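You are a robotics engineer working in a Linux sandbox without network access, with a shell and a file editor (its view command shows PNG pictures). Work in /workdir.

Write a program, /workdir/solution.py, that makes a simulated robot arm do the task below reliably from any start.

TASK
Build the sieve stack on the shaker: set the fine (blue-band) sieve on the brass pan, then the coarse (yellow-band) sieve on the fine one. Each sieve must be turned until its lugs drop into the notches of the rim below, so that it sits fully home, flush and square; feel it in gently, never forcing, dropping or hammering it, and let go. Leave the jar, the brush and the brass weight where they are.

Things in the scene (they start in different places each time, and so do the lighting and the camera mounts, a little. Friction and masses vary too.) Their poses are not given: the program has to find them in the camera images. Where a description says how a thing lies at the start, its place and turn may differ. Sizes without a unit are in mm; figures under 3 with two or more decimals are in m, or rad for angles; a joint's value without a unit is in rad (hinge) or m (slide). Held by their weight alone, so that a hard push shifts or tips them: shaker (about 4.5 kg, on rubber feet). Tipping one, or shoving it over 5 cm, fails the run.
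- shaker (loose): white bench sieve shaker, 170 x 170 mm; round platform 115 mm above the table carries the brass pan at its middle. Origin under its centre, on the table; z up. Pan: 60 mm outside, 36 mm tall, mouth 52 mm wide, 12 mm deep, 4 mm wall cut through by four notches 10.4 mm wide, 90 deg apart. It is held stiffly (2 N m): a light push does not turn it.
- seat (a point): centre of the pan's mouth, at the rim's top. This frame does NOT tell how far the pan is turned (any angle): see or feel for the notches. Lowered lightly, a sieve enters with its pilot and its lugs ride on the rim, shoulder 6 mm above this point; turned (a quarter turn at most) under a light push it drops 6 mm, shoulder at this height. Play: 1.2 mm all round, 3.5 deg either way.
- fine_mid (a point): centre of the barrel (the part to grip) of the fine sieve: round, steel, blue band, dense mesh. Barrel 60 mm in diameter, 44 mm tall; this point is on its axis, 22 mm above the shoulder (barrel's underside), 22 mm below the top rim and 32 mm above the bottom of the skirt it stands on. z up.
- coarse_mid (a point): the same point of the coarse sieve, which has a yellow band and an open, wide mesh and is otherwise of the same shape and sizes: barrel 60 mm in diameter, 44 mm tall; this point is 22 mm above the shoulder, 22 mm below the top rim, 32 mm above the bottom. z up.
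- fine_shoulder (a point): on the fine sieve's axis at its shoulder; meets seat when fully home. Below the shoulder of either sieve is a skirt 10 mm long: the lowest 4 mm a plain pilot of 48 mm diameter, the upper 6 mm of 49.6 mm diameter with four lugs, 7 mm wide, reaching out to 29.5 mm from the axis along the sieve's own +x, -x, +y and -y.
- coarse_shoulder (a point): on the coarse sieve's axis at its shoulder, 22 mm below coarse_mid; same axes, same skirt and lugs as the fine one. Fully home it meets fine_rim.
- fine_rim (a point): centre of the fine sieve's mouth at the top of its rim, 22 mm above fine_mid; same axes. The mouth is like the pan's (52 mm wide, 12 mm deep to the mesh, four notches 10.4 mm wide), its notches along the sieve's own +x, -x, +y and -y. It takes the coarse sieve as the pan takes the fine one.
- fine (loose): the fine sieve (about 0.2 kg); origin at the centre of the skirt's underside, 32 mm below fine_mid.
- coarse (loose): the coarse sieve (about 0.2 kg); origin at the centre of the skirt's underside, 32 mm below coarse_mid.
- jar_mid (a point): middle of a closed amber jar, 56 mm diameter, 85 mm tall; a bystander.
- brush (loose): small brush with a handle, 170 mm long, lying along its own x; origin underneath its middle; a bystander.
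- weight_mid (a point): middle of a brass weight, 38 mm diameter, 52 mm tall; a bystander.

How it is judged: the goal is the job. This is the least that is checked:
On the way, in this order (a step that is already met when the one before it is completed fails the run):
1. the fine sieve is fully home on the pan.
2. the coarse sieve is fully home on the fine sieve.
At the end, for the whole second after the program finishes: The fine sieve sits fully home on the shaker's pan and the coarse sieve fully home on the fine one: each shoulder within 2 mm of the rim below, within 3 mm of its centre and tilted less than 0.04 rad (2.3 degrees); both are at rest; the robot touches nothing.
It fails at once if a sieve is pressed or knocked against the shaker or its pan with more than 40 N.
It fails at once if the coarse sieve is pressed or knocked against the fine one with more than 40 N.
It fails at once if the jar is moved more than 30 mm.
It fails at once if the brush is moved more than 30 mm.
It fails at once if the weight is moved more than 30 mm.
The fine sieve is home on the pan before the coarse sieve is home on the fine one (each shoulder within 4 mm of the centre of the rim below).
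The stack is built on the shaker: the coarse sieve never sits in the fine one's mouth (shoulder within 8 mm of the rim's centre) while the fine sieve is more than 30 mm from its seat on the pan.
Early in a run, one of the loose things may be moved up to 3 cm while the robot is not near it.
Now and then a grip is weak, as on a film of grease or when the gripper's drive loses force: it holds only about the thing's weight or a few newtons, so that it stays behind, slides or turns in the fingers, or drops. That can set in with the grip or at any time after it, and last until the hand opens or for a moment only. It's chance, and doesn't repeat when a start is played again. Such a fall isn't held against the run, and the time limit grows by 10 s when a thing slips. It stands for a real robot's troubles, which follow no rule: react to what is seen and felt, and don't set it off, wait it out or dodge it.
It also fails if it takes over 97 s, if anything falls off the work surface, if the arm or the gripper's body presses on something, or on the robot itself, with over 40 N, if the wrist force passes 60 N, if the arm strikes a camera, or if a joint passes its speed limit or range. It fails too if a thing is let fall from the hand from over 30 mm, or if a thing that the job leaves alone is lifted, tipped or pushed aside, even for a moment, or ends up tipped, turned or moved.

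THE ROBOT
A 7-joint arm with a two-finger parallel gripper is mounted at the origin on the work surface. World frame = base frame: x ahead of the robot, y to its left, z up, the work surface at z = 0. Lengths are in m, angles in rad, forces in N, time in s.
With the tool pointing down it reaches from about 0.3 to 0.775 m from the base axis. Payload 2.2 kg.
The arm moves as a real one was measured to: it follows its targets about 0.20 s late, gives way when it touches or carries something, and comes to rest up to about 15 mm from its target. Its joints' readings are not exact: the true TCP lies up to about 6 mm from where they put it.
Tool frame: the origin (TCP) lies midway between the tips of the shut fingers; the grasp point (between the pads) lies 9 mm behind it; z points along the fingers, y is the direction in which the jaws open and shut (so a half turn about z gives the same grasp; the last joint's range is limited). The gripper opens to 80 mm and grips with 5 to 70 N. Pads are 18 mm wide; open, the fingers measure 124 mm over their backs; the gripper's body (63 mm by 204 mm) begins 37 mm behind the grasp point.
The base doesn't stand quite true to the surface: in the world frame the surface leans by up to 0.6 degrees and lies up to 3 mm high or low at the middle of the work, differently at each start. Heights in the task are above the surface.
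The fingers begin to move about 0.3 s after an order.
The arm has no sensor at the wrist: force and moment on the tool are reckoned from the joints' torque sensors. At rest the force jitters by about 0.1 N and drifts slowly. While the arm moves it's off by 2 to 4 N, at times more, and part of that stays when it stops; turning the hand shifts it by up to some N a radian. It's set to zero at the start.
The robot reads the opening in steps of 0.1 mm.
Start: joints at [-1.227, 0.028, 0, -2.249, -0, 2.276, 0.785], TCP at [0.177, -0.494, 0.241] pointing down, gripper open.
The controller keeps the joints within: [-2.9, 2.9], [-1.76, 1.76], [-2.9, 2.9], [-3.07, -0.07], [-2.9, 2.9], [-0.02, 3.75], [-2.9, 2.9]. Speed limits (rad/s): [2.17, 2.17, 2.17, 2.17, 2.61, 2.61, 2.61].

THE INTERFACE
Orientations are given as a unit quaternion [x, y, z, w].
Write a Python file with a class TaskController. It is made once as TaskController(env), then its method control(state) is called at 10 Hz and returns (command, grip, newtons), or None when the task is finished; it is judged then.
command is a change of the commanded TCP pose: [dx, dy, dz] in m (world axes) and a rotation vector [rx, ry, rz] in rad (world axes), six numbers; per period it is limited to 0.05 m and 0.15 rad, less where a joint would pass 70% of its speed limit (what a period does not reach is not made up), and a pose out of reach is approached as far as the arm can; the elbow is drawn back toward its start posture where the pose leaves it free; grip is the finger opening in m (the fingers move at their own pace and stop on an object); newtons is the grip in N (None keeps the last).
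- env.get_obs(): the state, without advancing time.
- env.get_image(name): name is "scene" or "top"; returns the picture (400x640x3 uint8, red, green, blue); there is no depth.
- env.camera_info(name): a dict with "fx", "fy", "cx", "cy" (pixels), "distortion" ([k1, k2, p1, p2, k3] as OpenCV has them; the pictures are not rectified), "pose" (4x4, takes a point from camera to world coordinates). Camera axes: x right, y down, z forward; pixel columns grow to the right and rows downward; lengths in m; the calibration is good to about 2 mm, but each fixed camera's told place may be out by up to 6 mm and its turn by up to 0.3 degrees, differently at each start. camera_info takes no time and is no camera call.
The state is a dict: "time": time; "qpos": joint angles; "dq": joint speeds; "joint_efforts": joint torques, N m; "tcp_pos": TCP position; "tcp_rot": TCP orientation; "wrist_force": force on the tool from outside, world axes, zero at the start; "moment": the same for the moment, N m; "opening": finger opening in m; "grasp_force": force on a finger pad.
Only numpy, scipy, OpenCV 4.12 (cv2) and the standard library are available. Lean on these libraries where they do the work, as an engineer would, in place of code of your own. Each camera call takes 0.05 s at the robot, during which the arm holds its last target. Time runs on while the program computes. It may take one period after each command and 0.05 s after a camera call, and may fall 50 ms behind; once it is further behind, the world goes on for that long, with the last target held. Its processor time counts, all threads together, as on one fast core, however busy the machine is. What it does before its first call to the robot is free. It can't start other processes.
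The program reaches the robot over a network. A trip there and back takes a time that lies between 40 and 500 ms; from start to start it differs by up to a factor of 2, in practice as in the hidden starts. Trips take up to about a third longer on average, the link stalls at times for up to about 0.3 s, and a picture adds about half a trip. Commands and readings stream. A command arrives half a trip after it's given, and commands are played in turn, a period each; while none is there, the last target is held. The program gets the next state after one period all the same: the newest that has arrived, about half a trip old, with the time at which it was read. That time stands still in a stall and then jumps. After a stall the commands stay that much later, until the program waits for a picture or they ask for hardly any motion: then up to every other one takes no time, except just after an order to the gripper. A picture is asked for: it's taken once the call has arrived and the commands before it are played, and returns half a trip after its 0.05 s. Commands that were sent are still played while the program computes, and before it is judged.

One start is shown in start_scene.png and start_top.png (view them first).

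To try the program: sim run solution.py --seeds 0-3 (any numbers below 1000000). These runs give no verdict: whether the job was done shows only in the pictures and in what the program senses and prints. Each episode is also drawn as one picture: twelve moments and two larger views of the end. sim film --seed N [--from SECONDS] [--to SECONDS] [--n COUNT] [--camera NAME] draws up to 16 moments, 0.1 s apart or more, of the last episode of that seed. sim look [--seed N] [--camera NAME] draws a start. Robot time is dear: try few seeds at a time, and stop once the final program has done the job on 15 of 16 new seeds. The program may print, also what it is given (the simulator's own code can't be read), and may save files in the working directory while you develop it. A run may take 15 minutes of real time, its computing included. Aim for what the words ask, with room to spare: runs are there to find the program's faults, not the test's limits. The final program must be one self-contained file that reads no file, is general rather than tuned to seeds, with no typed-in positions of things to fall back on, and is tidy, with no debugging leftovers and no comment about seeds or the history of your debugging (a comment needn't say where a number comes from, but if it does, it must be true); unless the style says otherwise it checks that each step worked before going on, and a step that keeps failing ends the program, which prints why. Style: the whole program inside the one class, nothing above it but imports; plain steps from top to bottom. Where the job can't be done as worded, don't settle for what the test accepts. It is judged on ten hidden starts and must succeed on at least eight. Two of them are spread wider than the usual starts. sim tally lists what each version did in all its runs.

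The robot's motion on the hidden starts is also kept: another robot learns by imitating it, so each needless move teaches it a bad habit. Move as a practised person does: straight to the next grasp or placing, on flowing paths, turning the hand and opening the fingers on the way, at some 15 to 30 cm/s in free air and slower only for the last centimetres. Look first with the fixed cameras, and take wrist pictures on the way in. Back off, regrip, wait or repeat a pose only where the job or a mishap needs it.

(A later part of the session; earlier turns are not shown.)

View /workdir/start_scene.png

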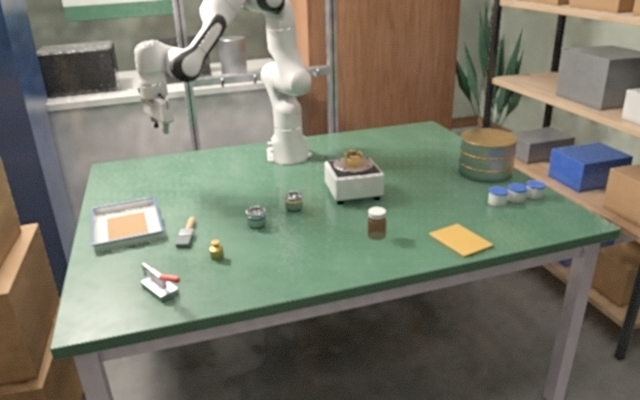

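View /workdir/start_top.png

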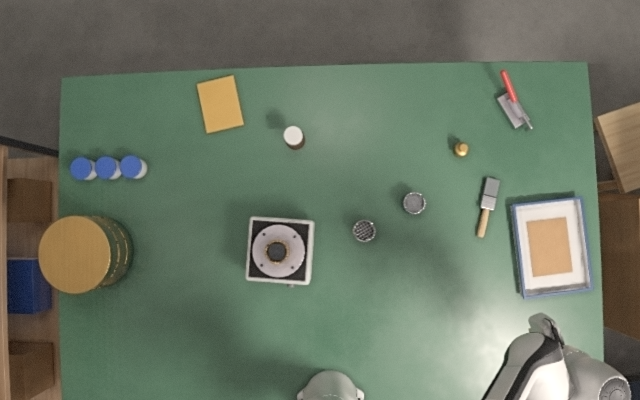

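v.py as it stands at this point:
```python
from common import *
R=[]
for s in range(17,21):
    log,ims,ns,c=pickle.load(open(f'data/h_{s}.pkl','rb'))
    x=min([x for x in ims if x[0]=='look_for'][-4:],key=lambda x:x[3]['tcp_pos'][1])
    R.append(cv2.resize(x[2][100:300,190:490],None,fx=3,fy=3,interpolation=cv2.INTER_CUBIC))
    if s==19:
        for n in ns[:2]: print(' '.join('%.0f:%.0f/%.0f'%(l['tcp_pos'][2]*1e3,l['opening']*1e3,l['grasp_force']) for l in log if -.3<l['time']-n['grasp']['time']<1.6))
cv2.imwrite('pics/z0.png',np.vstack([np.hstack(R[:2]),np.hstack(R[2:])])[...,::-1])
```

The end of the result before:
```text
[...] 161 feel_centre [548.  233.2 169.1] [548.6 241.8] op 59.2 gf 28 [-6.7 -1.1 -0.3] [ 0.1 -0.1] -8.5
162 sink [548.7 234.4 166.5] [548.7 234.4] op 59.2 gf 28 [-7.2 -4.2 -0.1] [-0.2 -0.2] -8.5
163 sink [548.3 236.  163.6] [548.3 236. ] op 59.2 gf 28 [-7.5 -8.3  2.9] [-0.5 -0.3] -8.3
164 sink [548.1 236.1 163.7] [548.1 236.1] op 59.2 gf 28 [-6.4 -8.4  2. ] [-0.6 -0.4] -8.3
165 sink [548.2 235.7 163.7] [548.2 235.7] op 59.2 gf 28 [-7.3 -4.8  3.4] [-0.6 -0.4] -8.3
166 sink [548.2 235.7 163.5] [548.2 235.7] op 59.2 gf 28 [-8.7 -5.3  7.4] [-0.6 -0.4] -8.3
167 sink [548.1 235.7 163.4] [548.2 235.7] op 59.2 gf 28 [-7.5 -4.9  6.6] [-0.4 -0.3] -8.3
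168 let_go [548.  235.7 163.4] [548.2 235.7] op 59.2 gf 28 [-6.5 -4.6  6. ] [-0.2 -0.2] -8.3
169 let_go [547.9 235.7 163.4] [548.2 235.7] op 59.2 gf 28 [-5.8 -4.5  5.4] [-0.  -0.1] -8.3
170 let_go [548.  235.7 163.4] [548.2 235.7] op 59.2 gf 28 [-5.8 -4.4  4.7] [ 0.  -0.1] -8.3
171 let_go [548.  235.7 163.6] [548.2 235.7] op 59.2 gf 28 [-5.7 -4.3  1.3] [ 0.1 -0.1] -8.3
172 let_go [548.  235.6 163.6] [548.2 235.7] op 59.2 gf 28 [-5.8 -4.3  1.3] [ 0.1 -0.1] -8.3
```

```bash
cd /workdir && cp solution.py v9.py && awk 'length>120{print FILENAME": "FNR}' solution.py; sed -n 158,228p solution.py; sim run solution.py --seeds 100-107
```

```text
        self.sight_pan(top)
        self.sight_wrist(top, "table")
        yield from self.take_hold(name)

    def carry(self, name):
        """Bring the sieve over its seat, turning it on the way."""
        yaw = self.entry_yaw()
        hover = self.home_tcp(name, yaw) + self.HOVER * self.UP
        back = self.goal - hover
        crest = hover + 0.02 * self.UP + back * self.LEVEL * min(0.3 + 0.14 / np.linalg.norm(back[:2]), 1)
        way = [self.goal + 0.04 * self.UP, self.goal + 0.11 * self.UP, crest, hover + 0.035 * self.UP, hover]
        for _ in range(3):
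            if (yield from self.lift_along(way, yaw)):
                break
            print(f"The grip on the {name} sieve went weak: taking a fresh hold")
            yield from self.take_hold(name)
        else:
            raise self.Mishap("the grip stays weak")
        if name == "fine":
            yield
            self.pan = self.pan + self.level_move(self.pan, self.pan_shift(self.picture("scene")))
            self.sight_wrist(self.picture("top"), "stack")

    def seat(self, name):
        """Set the sieve down, find the mouth, and turn it until it drops home."""
        expected = self.home_tcp(name, self.yaw)
        centre, centred = expected[:2], True
        yield from self.lower(centre, expected[2] - 0.007)
        landed = self.tcp[2]
        self.home, self.lowest = landed - self.ON_LUGS, landed - self.ON_RIM - 0.003

        # The height tells rim from lugs well only for the coarse sieve, whose seat has been felt.
        if landed > expected[2] + (0.003 if name == "fine" else 0.008):
            centre, centred = yield from self.find_mouth(centre, name)

        for stop in self.aligned + np.array([-0.22, 0.35, 0.9, 1.45]):
            if not centred:
                centre = yield from self.feel_centre()
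            while (yield from self.turn(centre, stop)):
                if (yield from self.sink()):
                    return
                # That drop may have been only the pilot going in: turning on will tell.
                self.home = self.tcp[2] - self.ON_LUGS
                centre = yield from self.feel_centre()
            centred = False
        raise self.Mishap("its lugs did not drop into the notches")

    def release(self, name):
        """Let go, see that the sieve sits flush, and keep what it taught about the next seat."""
        yaw = self.hand_yaw
        seat = self.tcp + self.off_centre * self.spokes(yaw) - self.over_shoulder * self.UP
        yield from self.let_go()
        if abs(self.band_lift(self.picture("scene"), name)) > self.BAND_DOUBT:
            yield from self.move([self.goal + 0.07 * self.UP], self.yaw)  # the hand may hide the band
            yield from self.wait(0.2)
            if abs(self.band_lift(self.picture("scene"), name)) > self.BAND_DOUBT:
                raise self.Mishap("it does not sit flush")
        if name == "fine":
            misfit = self.lug_misfits[name]
            turned = yaw + self.lugs_in_hand - self.best_turn(misfit)
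            self.seat_misfit += np.interp(self.TURNS - turned, self.TURNS, misfit, period=np.pi / 2)
            self.felt_seat, self.places[name] = seat, self.pan

    def put_back(self, name):
        """Take a sieve that was left askew on the stack to the table, where it levels itself."""
        grasp = self.seat_place(name) + (self.ON_LUGS + self.BARREL - self.GRIP_DEPTH) * self.UP
        if self.tcp[2] > grasp[2] + 0.008:
            yield from self.reach_around([np.r_[grasp[:2], self.goal[2]], grasp], self.yaw)
        if (yield from self.grip()):
            spot = self.places[name] - self.arm_to_view["table"] - self.GRIP_DEPTH * self.UP
            way = self.way_off_stack(spot) + [spot + 0.14 * self.UP, spot + 0.07 * self.UP, spot + self.HOVER * self.UP]
seed 100: ran (30.64 s, 0.44 s of it while the program computed)
  peaks (forces smoothed over 0.04 s; joint_speed as a share of its limit): {'wrist_N': 8.14, 'joint_speed': 0.36}
  printed:
    Both sieves are home.
seed 101: ran (30.14 s, 0.64 s of it while the program computed)
  peaks (forces smoothed over 0.04 s; joint_speed as a share of its limit): {'wrist_N': 8.07, 'joint_speed': 0.44}
  printed:
    Both sieves are home.
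seed 102: ran (34.47 s, 0.68 s of it while the program computed)
  peaks (forces smoothed over 0.04 s; joint_speed as a share of its limit): {'wrist_N': 8.58, 'joint_speed': 0.32}
  printed:
    Both sieves are home.
seed 103: ran (30.09 s, 0.68 s of it while the program computed)
  peaks (forces smoothed over 0.04 s; joint_speed as a share of its limit): {'wrist_N': 7.33, 'joint_speed': 0.34}
  printed:
    Both sieves are home.
seed 104: ran (33.33 s, 0.64 s of it while the program computed)
  peaks (forces smoothed over 0.04 s; joint_speed as a share of its limit): {'wrist_N': 6.54, 'joint_speed': 0.33}
  printed:
    The grip on the fine sieve went weak: taking a fresh hold
    Both sieves are home.
seed 105: ran (33.66 s, 0.57 s of it while the program computed)
  peaks (forces smoothed over 0.04 s; joint_speed as a share of its limit): {'wrist_N': 7.96, 'joint_speed': 0.32}
  printed:
    Both sieves are home.
seed 106: ran (34.4 s, 0.64 s of it while the program computed)
  peaks (forces smoothed over 0.04 s; joint_speed as a share of its limit): {'wrist_N': 7.87, 'joint_speed': 0.26}
  printed:
    Both sieves are home.
seed 107: ran (32.17 s, 0.47 s of it while the program computed)
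  peaks (forces smoothed over 0.04 s; joint_speed as a share of its limit): {'wrist_N': 8.5, 'joint_speed': 0.31}
  printed:
    Both sieves are home.
seed 100 drawn, picture: /workdir/pics/film_72_100.png
seed 101 drawn, picture: /workdir/pics/film_72_101.png
seed 102 drawn, picture: /workdir/pics/film_72_102.png
seed 103 drawn, picture: /workdir/pics/film_72_103.png
seed 104 drawn, picture: /workdir/pics/film_72_104.png
seed 105 drawn, picture: /workdir/pics/film_72_105.png
seed 106 drawn, picture: /workdir/pics/film_72_106.png
seed 107 drawn, picture: /workdir/pics/film_72_107.png
8 run
```

```bash
cd /workdir && cat > ends.py <<'E'
import sys,cv2,numpy as np
A=[];Z=[]
for f in sys.argv[1:]:
    im=cv2.imread(f);s=im[675:,600:];n=f.split('_')[-1][:-4]
    a=np.hstack([cv2.resize(im[:225,:300],(450,337)),cv2.resize(s,(450,337),interpolation=cv2.INTER_AREA)]);cv2.putText(a,n,(5,330),0,.8,(0,255,255),2);A.append(a)
    ref=cv2.imread('pics/film_60_20.png')[835:925,930:1008]
    best=max((cv2.minMaxLoc(cv2.matchTemplate(s,cv2.resize(ref,None,fx=k,fy=k),cv2.TM_CCOEFF_NORMED))[1::2]+(k,) for k in np.arange(.8,1.35,.05)))
    (x,y),k=best[1],best[2]
    z=cv2.resize(cv2.getRectSubPix(s,(56,70),(x+39*k,y+27*k)),None,fx=8,fy=8,interpolation=cv2.INTER_CUBIC);cv2.putText(z,n,(5,25),0,.8,(0,255,255),2);Z.append(z)
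def grid(L,n):
    while len(L)%n:L.append(L[0]*0)
    return np.vstack([np.hstack(L[i:i+n]) for i in range(0,len(L),n)])
cv2.imwrite('pics/z0.png',grid(A,2));cv2.imwrite('pics/z1.png',grid(Z,4))
E
python3 ends.py pics/film_72_10?.png
```

View /workdir/pics/z1.png

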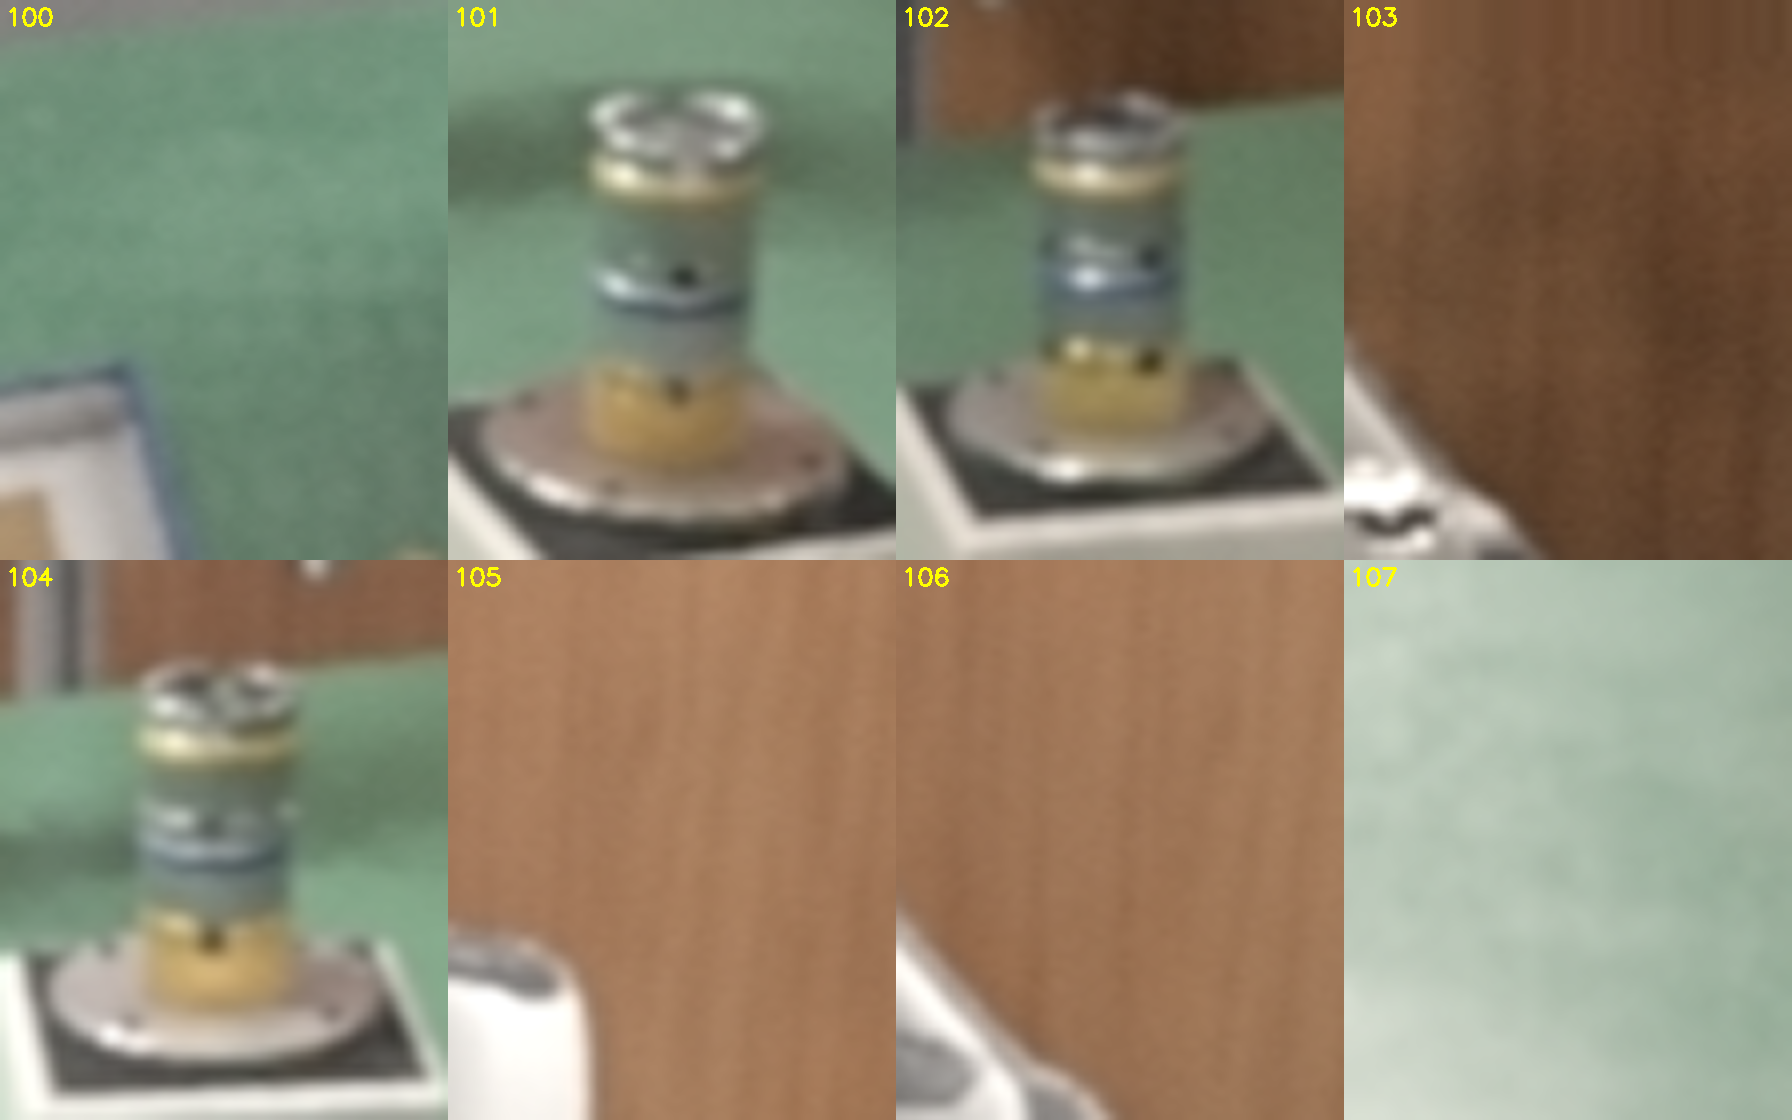

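```bash
cd /workdir && python3 - <<'E'
s=open('ends.py').read()
s=s.replace("cv2.matchTemplate(s,cv2.resize(ref,None,fx=k,fy=k),","cv2.matchTemplate(hp(s),hp(cv2.resize(ref,None,fx=k,fy=k)),").replace("A=[];Z=[]","A=[];Z=[]\nhp=lambda a:cv2.GaussianBlur(np.float32(a),(0,0),1.5)-cv2.GaussianBlur(np.float32(a),(0,0),7)")
open('ends.py','w').write(s)
E
python3 ends.py pics/film_72_10?.png; cp pics/z1.png pics/ends_a.png; cp pics/z0.png pics/whole_a.png; sim run solution.py --seeds 108-115
```

View /workdir/pics/ends_a.png

```text
seed 108: ran (28.82 s, 0.62 s of it while the program computed)
  peaks (forces smoothed over 0.04 s; joint_speed as a share of its limit): {'wrist_N': 7.8, 'joint_speed': 0.32}
  printed:
    Both sieves are home.
seed 109: ran (32.42 s, 0.65 s of it while the program computed)
  peaks (forces smoothed over 0.04 s; joint_speed as a share of its limit): {'wrist_N': 8.22, 'joint_speed': 0.3}
  printed:
    Both sieves are home.
seed 110: ran (32.05 s, 0.71 s of it while the program computed)
  peaks (forces smoothed over 0.04 s; joint_speed as a share of its limit): {'wrist_N': 8.3, 'joint_speed': 0.28}
  printed:
    Both sieves are home.
seed 111: ran (32.07 s, 0.76 s of it while the program computed)
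  peaks (forces smoothed over 0.04 s; joint_speed as a share of its limit): {'wrist_N': 6.17, 'joint_speed': 0.5}
  printed:
    Both sieves are home.
seed 112: ran (29.89 s, 0.68 s of it while the program computed)
  peaks (forces smoothed over 0.04 s; joint_speed as a share of its limit): {'wrist_N': 7.01, 'joint_speed': 0.31}
  printed:
    Both sieves are home.
seed 113: ran (29.4 s, 0.72 s of it while the program computed)
  peaks (forces smoothed over 0.04 s; joint_speed as a share of its limit): {'wrist_N': 7.94, 'joint_speed': 0.31}
  printed:
    Both sieves are home.
seed 114: ran (42.14 s, 0.65 s of it while the program computed)
  peaks (forces smoothed over 0.04 s; joint_speed as a share of its limit): {'wrist_N': 8.62, 'joint_speed': 0.34}
  printed:
    Both sieves are home.
seed 115: ran (34.98 s, 0.82 s of it while the program computed)
  peaks (forces smoothed over 0.04 s; joint_speed as a share of its limit): {'wrist_N': 8.03, 'joint_speed': 0.3}
  printed:
    The grip on the coarse sieve went weak: taking a fresh hold
    Both sieves are home.
seed 108 drawn, picture: /workdir/pics/film_80_108.png
seed 109 drawn, picture: /workdir/pics/film_80_109.png
seed 110 drawn, picture: /workdir/pics/film_80_110.png
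seed 111 drawn, picture: /workdir/pics/film_80_111.png
seed 112 drawn, picture: /workdir/pics/film_80_112.png
seed 113 drawn, picture: /workdir/pics/film_80_113.png
seed 114 drawn, picture: /workdir/pics/film_80_114.png
seed 115 drawn, picture: /workdir/pics/film_80_115.png
8 run
```

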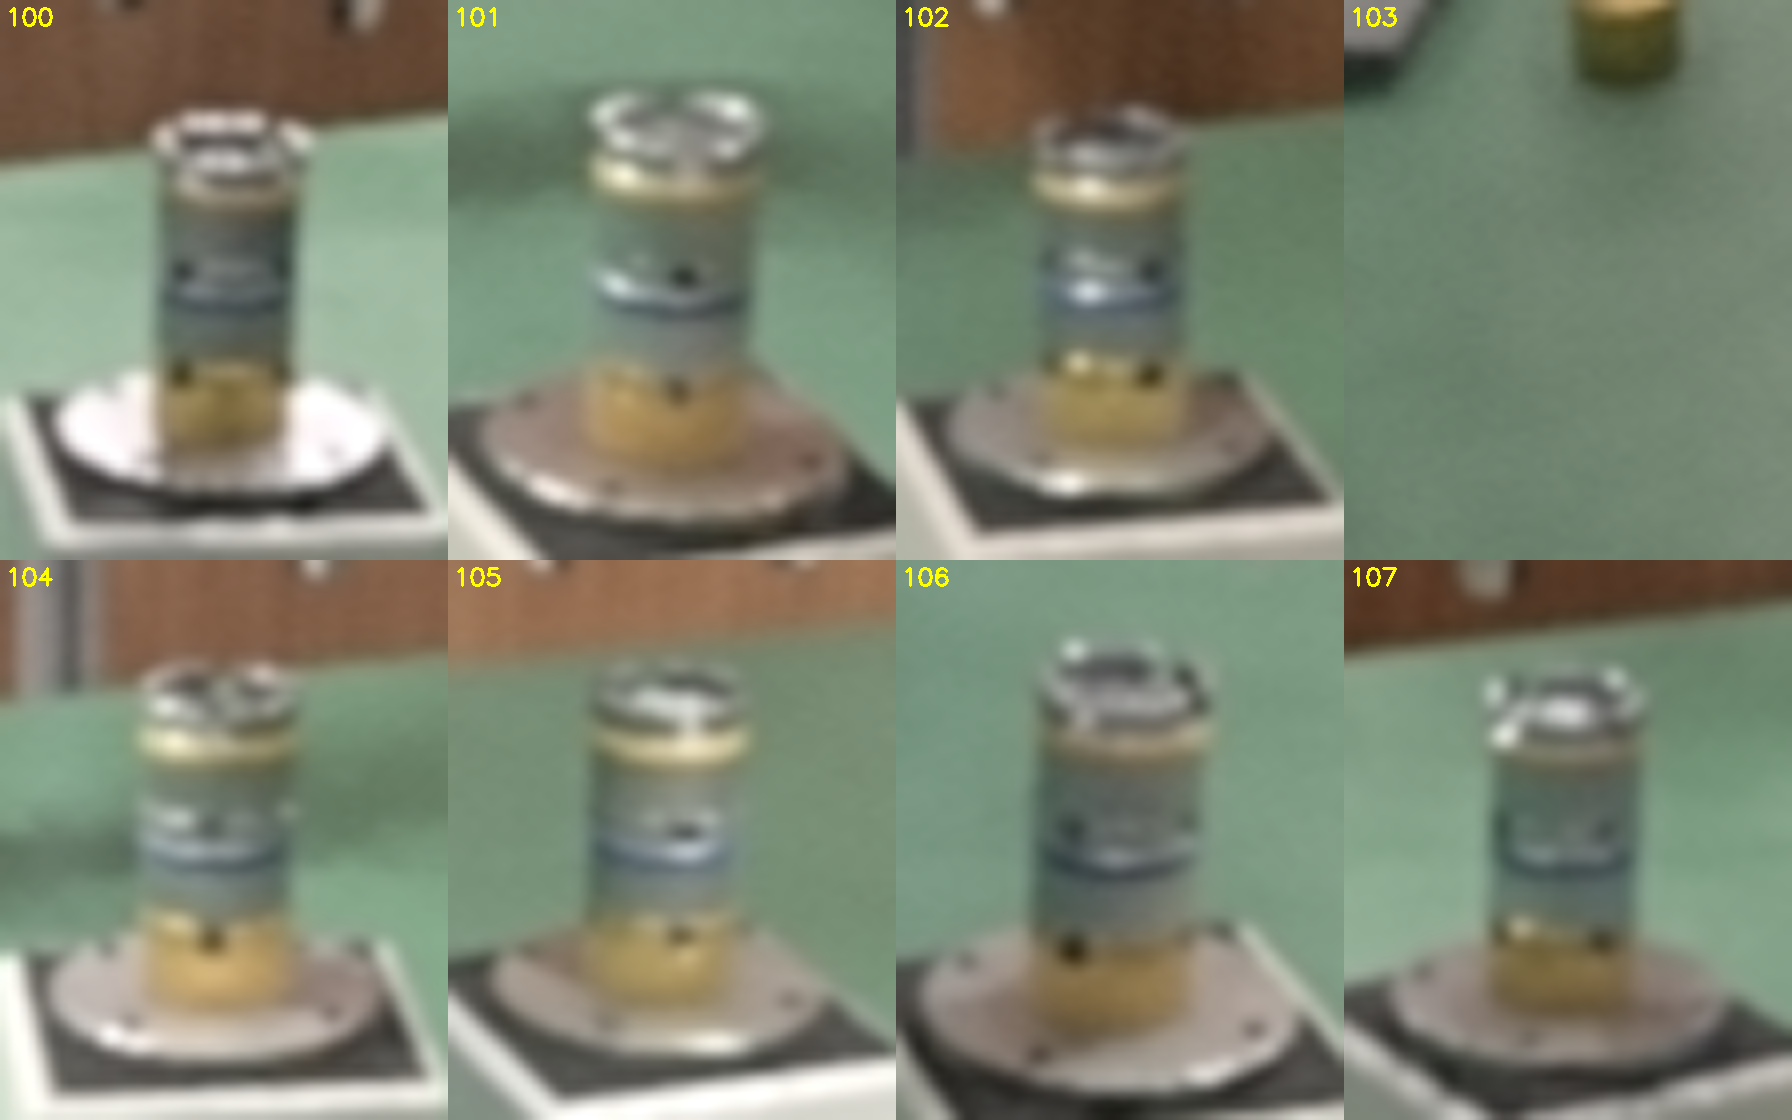

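```bash
cd /workdir && sed -i 's/^    ref=cv2.imread/    s=s[140:330,290:490];ref=cv2.imread/; s/grid(Z,4)/grid(Z,5)/; s/fx=8,fy=8/fx=7,fy=7/' ends.py && python3 ends.py pics/film_72_103.png pics/film_80_1??.png pics/film_60_20.png; sim tally | tail -4; cmp solution.py v9.py && echo unchanged; grep -n -i -E "seed|debug|open\(|pickle" solution.py
```

View /workdir/pics/z1.png

View /workdir/pics/film_80_114.png

```text
version 11, dev.py: 4 runs, on seeds 17-20; peak wrist force 8 N, highest fall 177 mm, largest shift of a thing to be left alone 0 mm
version 12, dev.py: 2 runs, on seeds 17,20; peak wrist force 7 N, highest fall 3 mm, largest shift of a thing to be left alone 0 mm
version 13, dev.py: 4 runs, on seeds 17-20; peak wrist force 8 N, highest fall 4 mm, largest shift of a thing to be left alone 0 mm
version 14, solution.py as it stands: 16 runs, on seeds 100-115; peak wrist force 9 N, highest fall 0 mm, largest shift of a thing to be left alone 0 mm
unchanged
```

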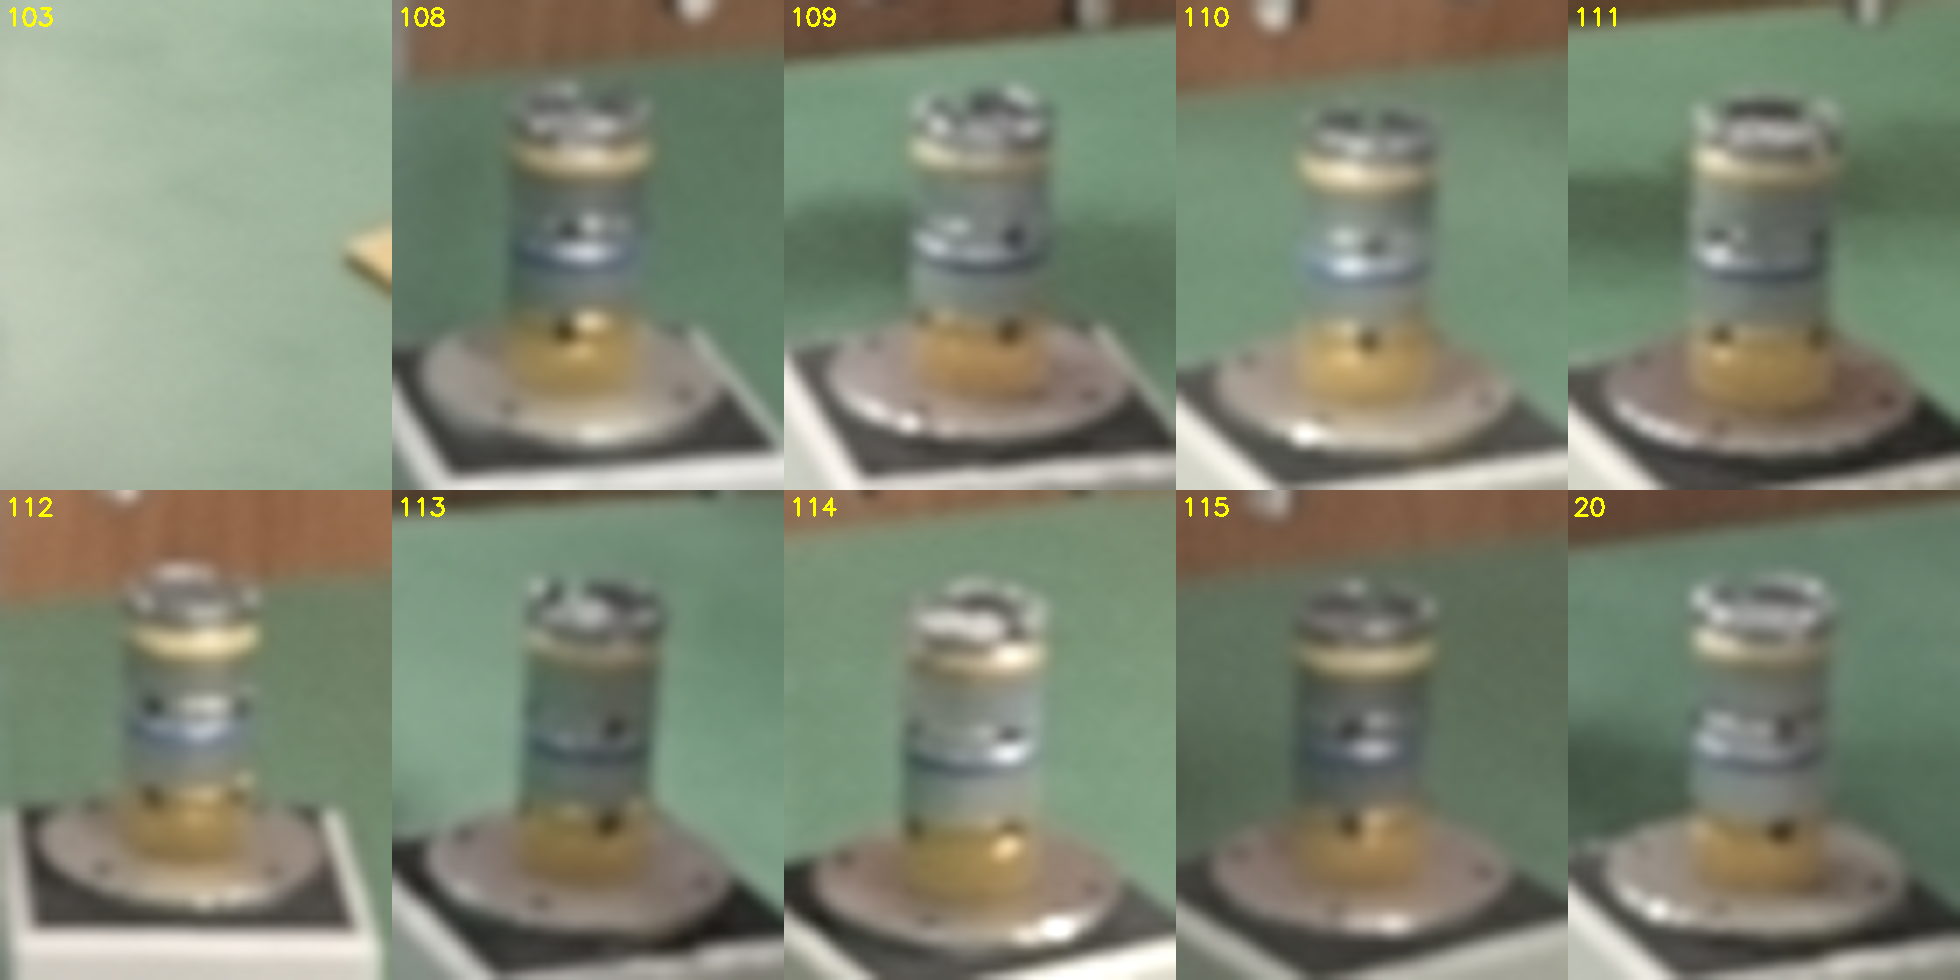

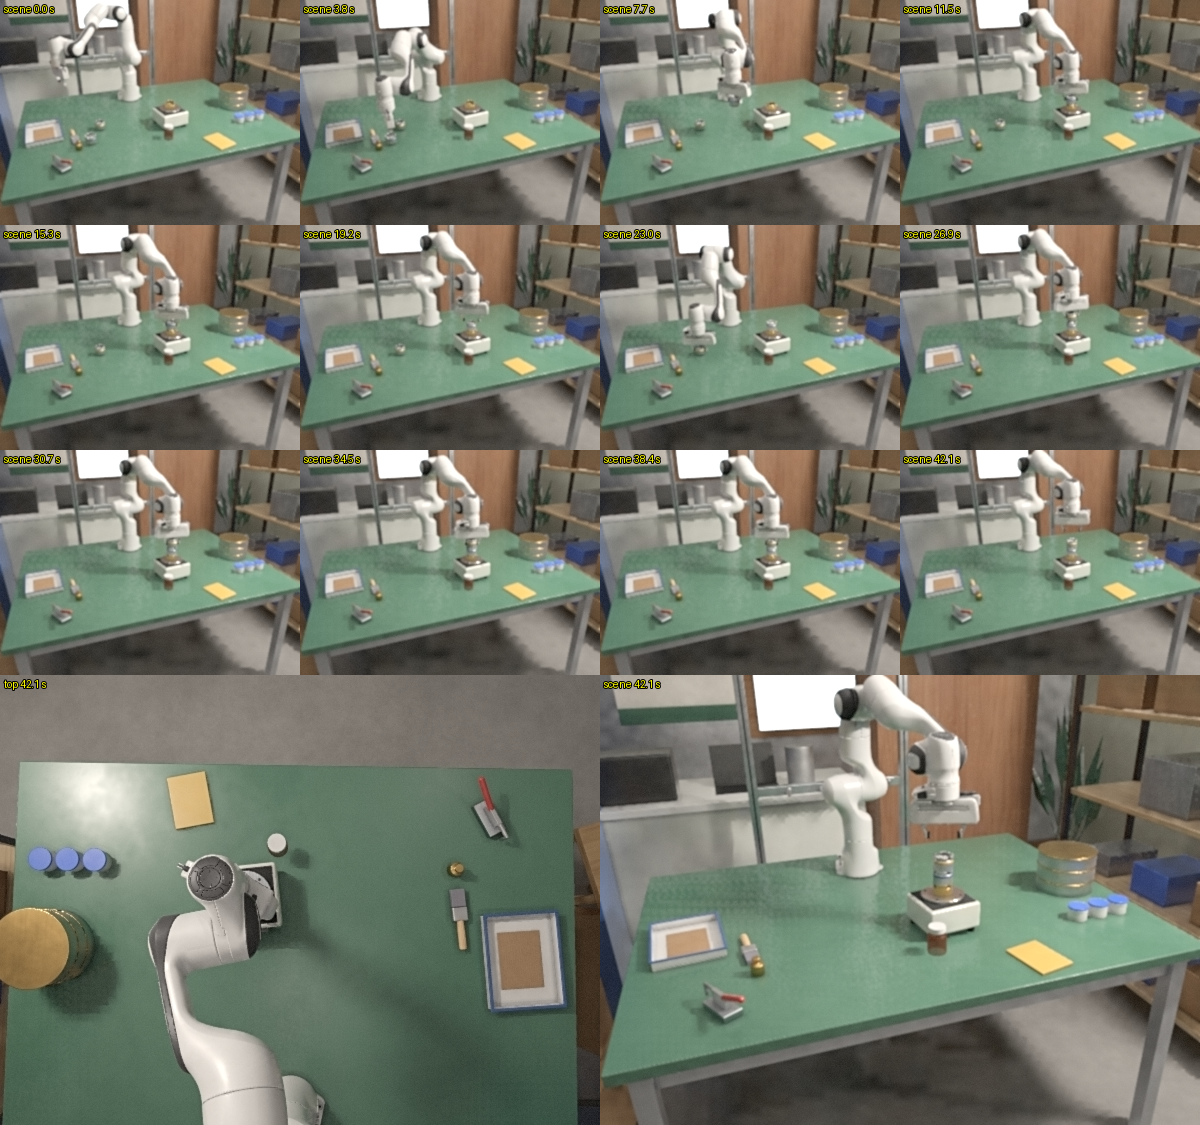

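```bash
cd /workdir && python3 -c "
import cv2
im=cv2.imread('pics/film_72_103.png')[675:,600:]
cv2.imwrite('pics/z1.png',cv2.resize(im[140:300,290:450],None,fx=7,fy=7,interpolation=cv2.INTER_CUBIC))"
```

View /workdir/pics/z1.png

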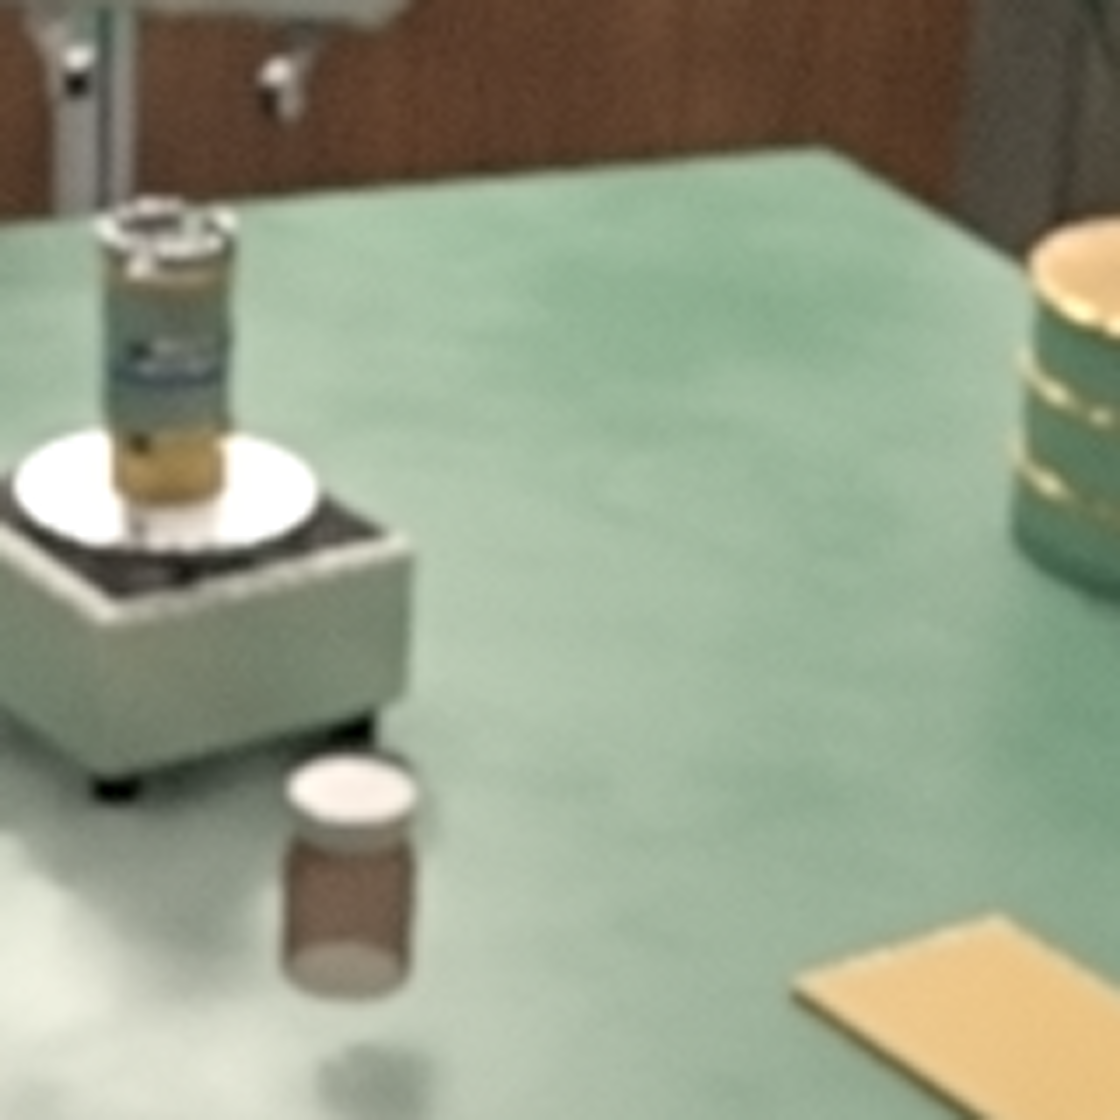

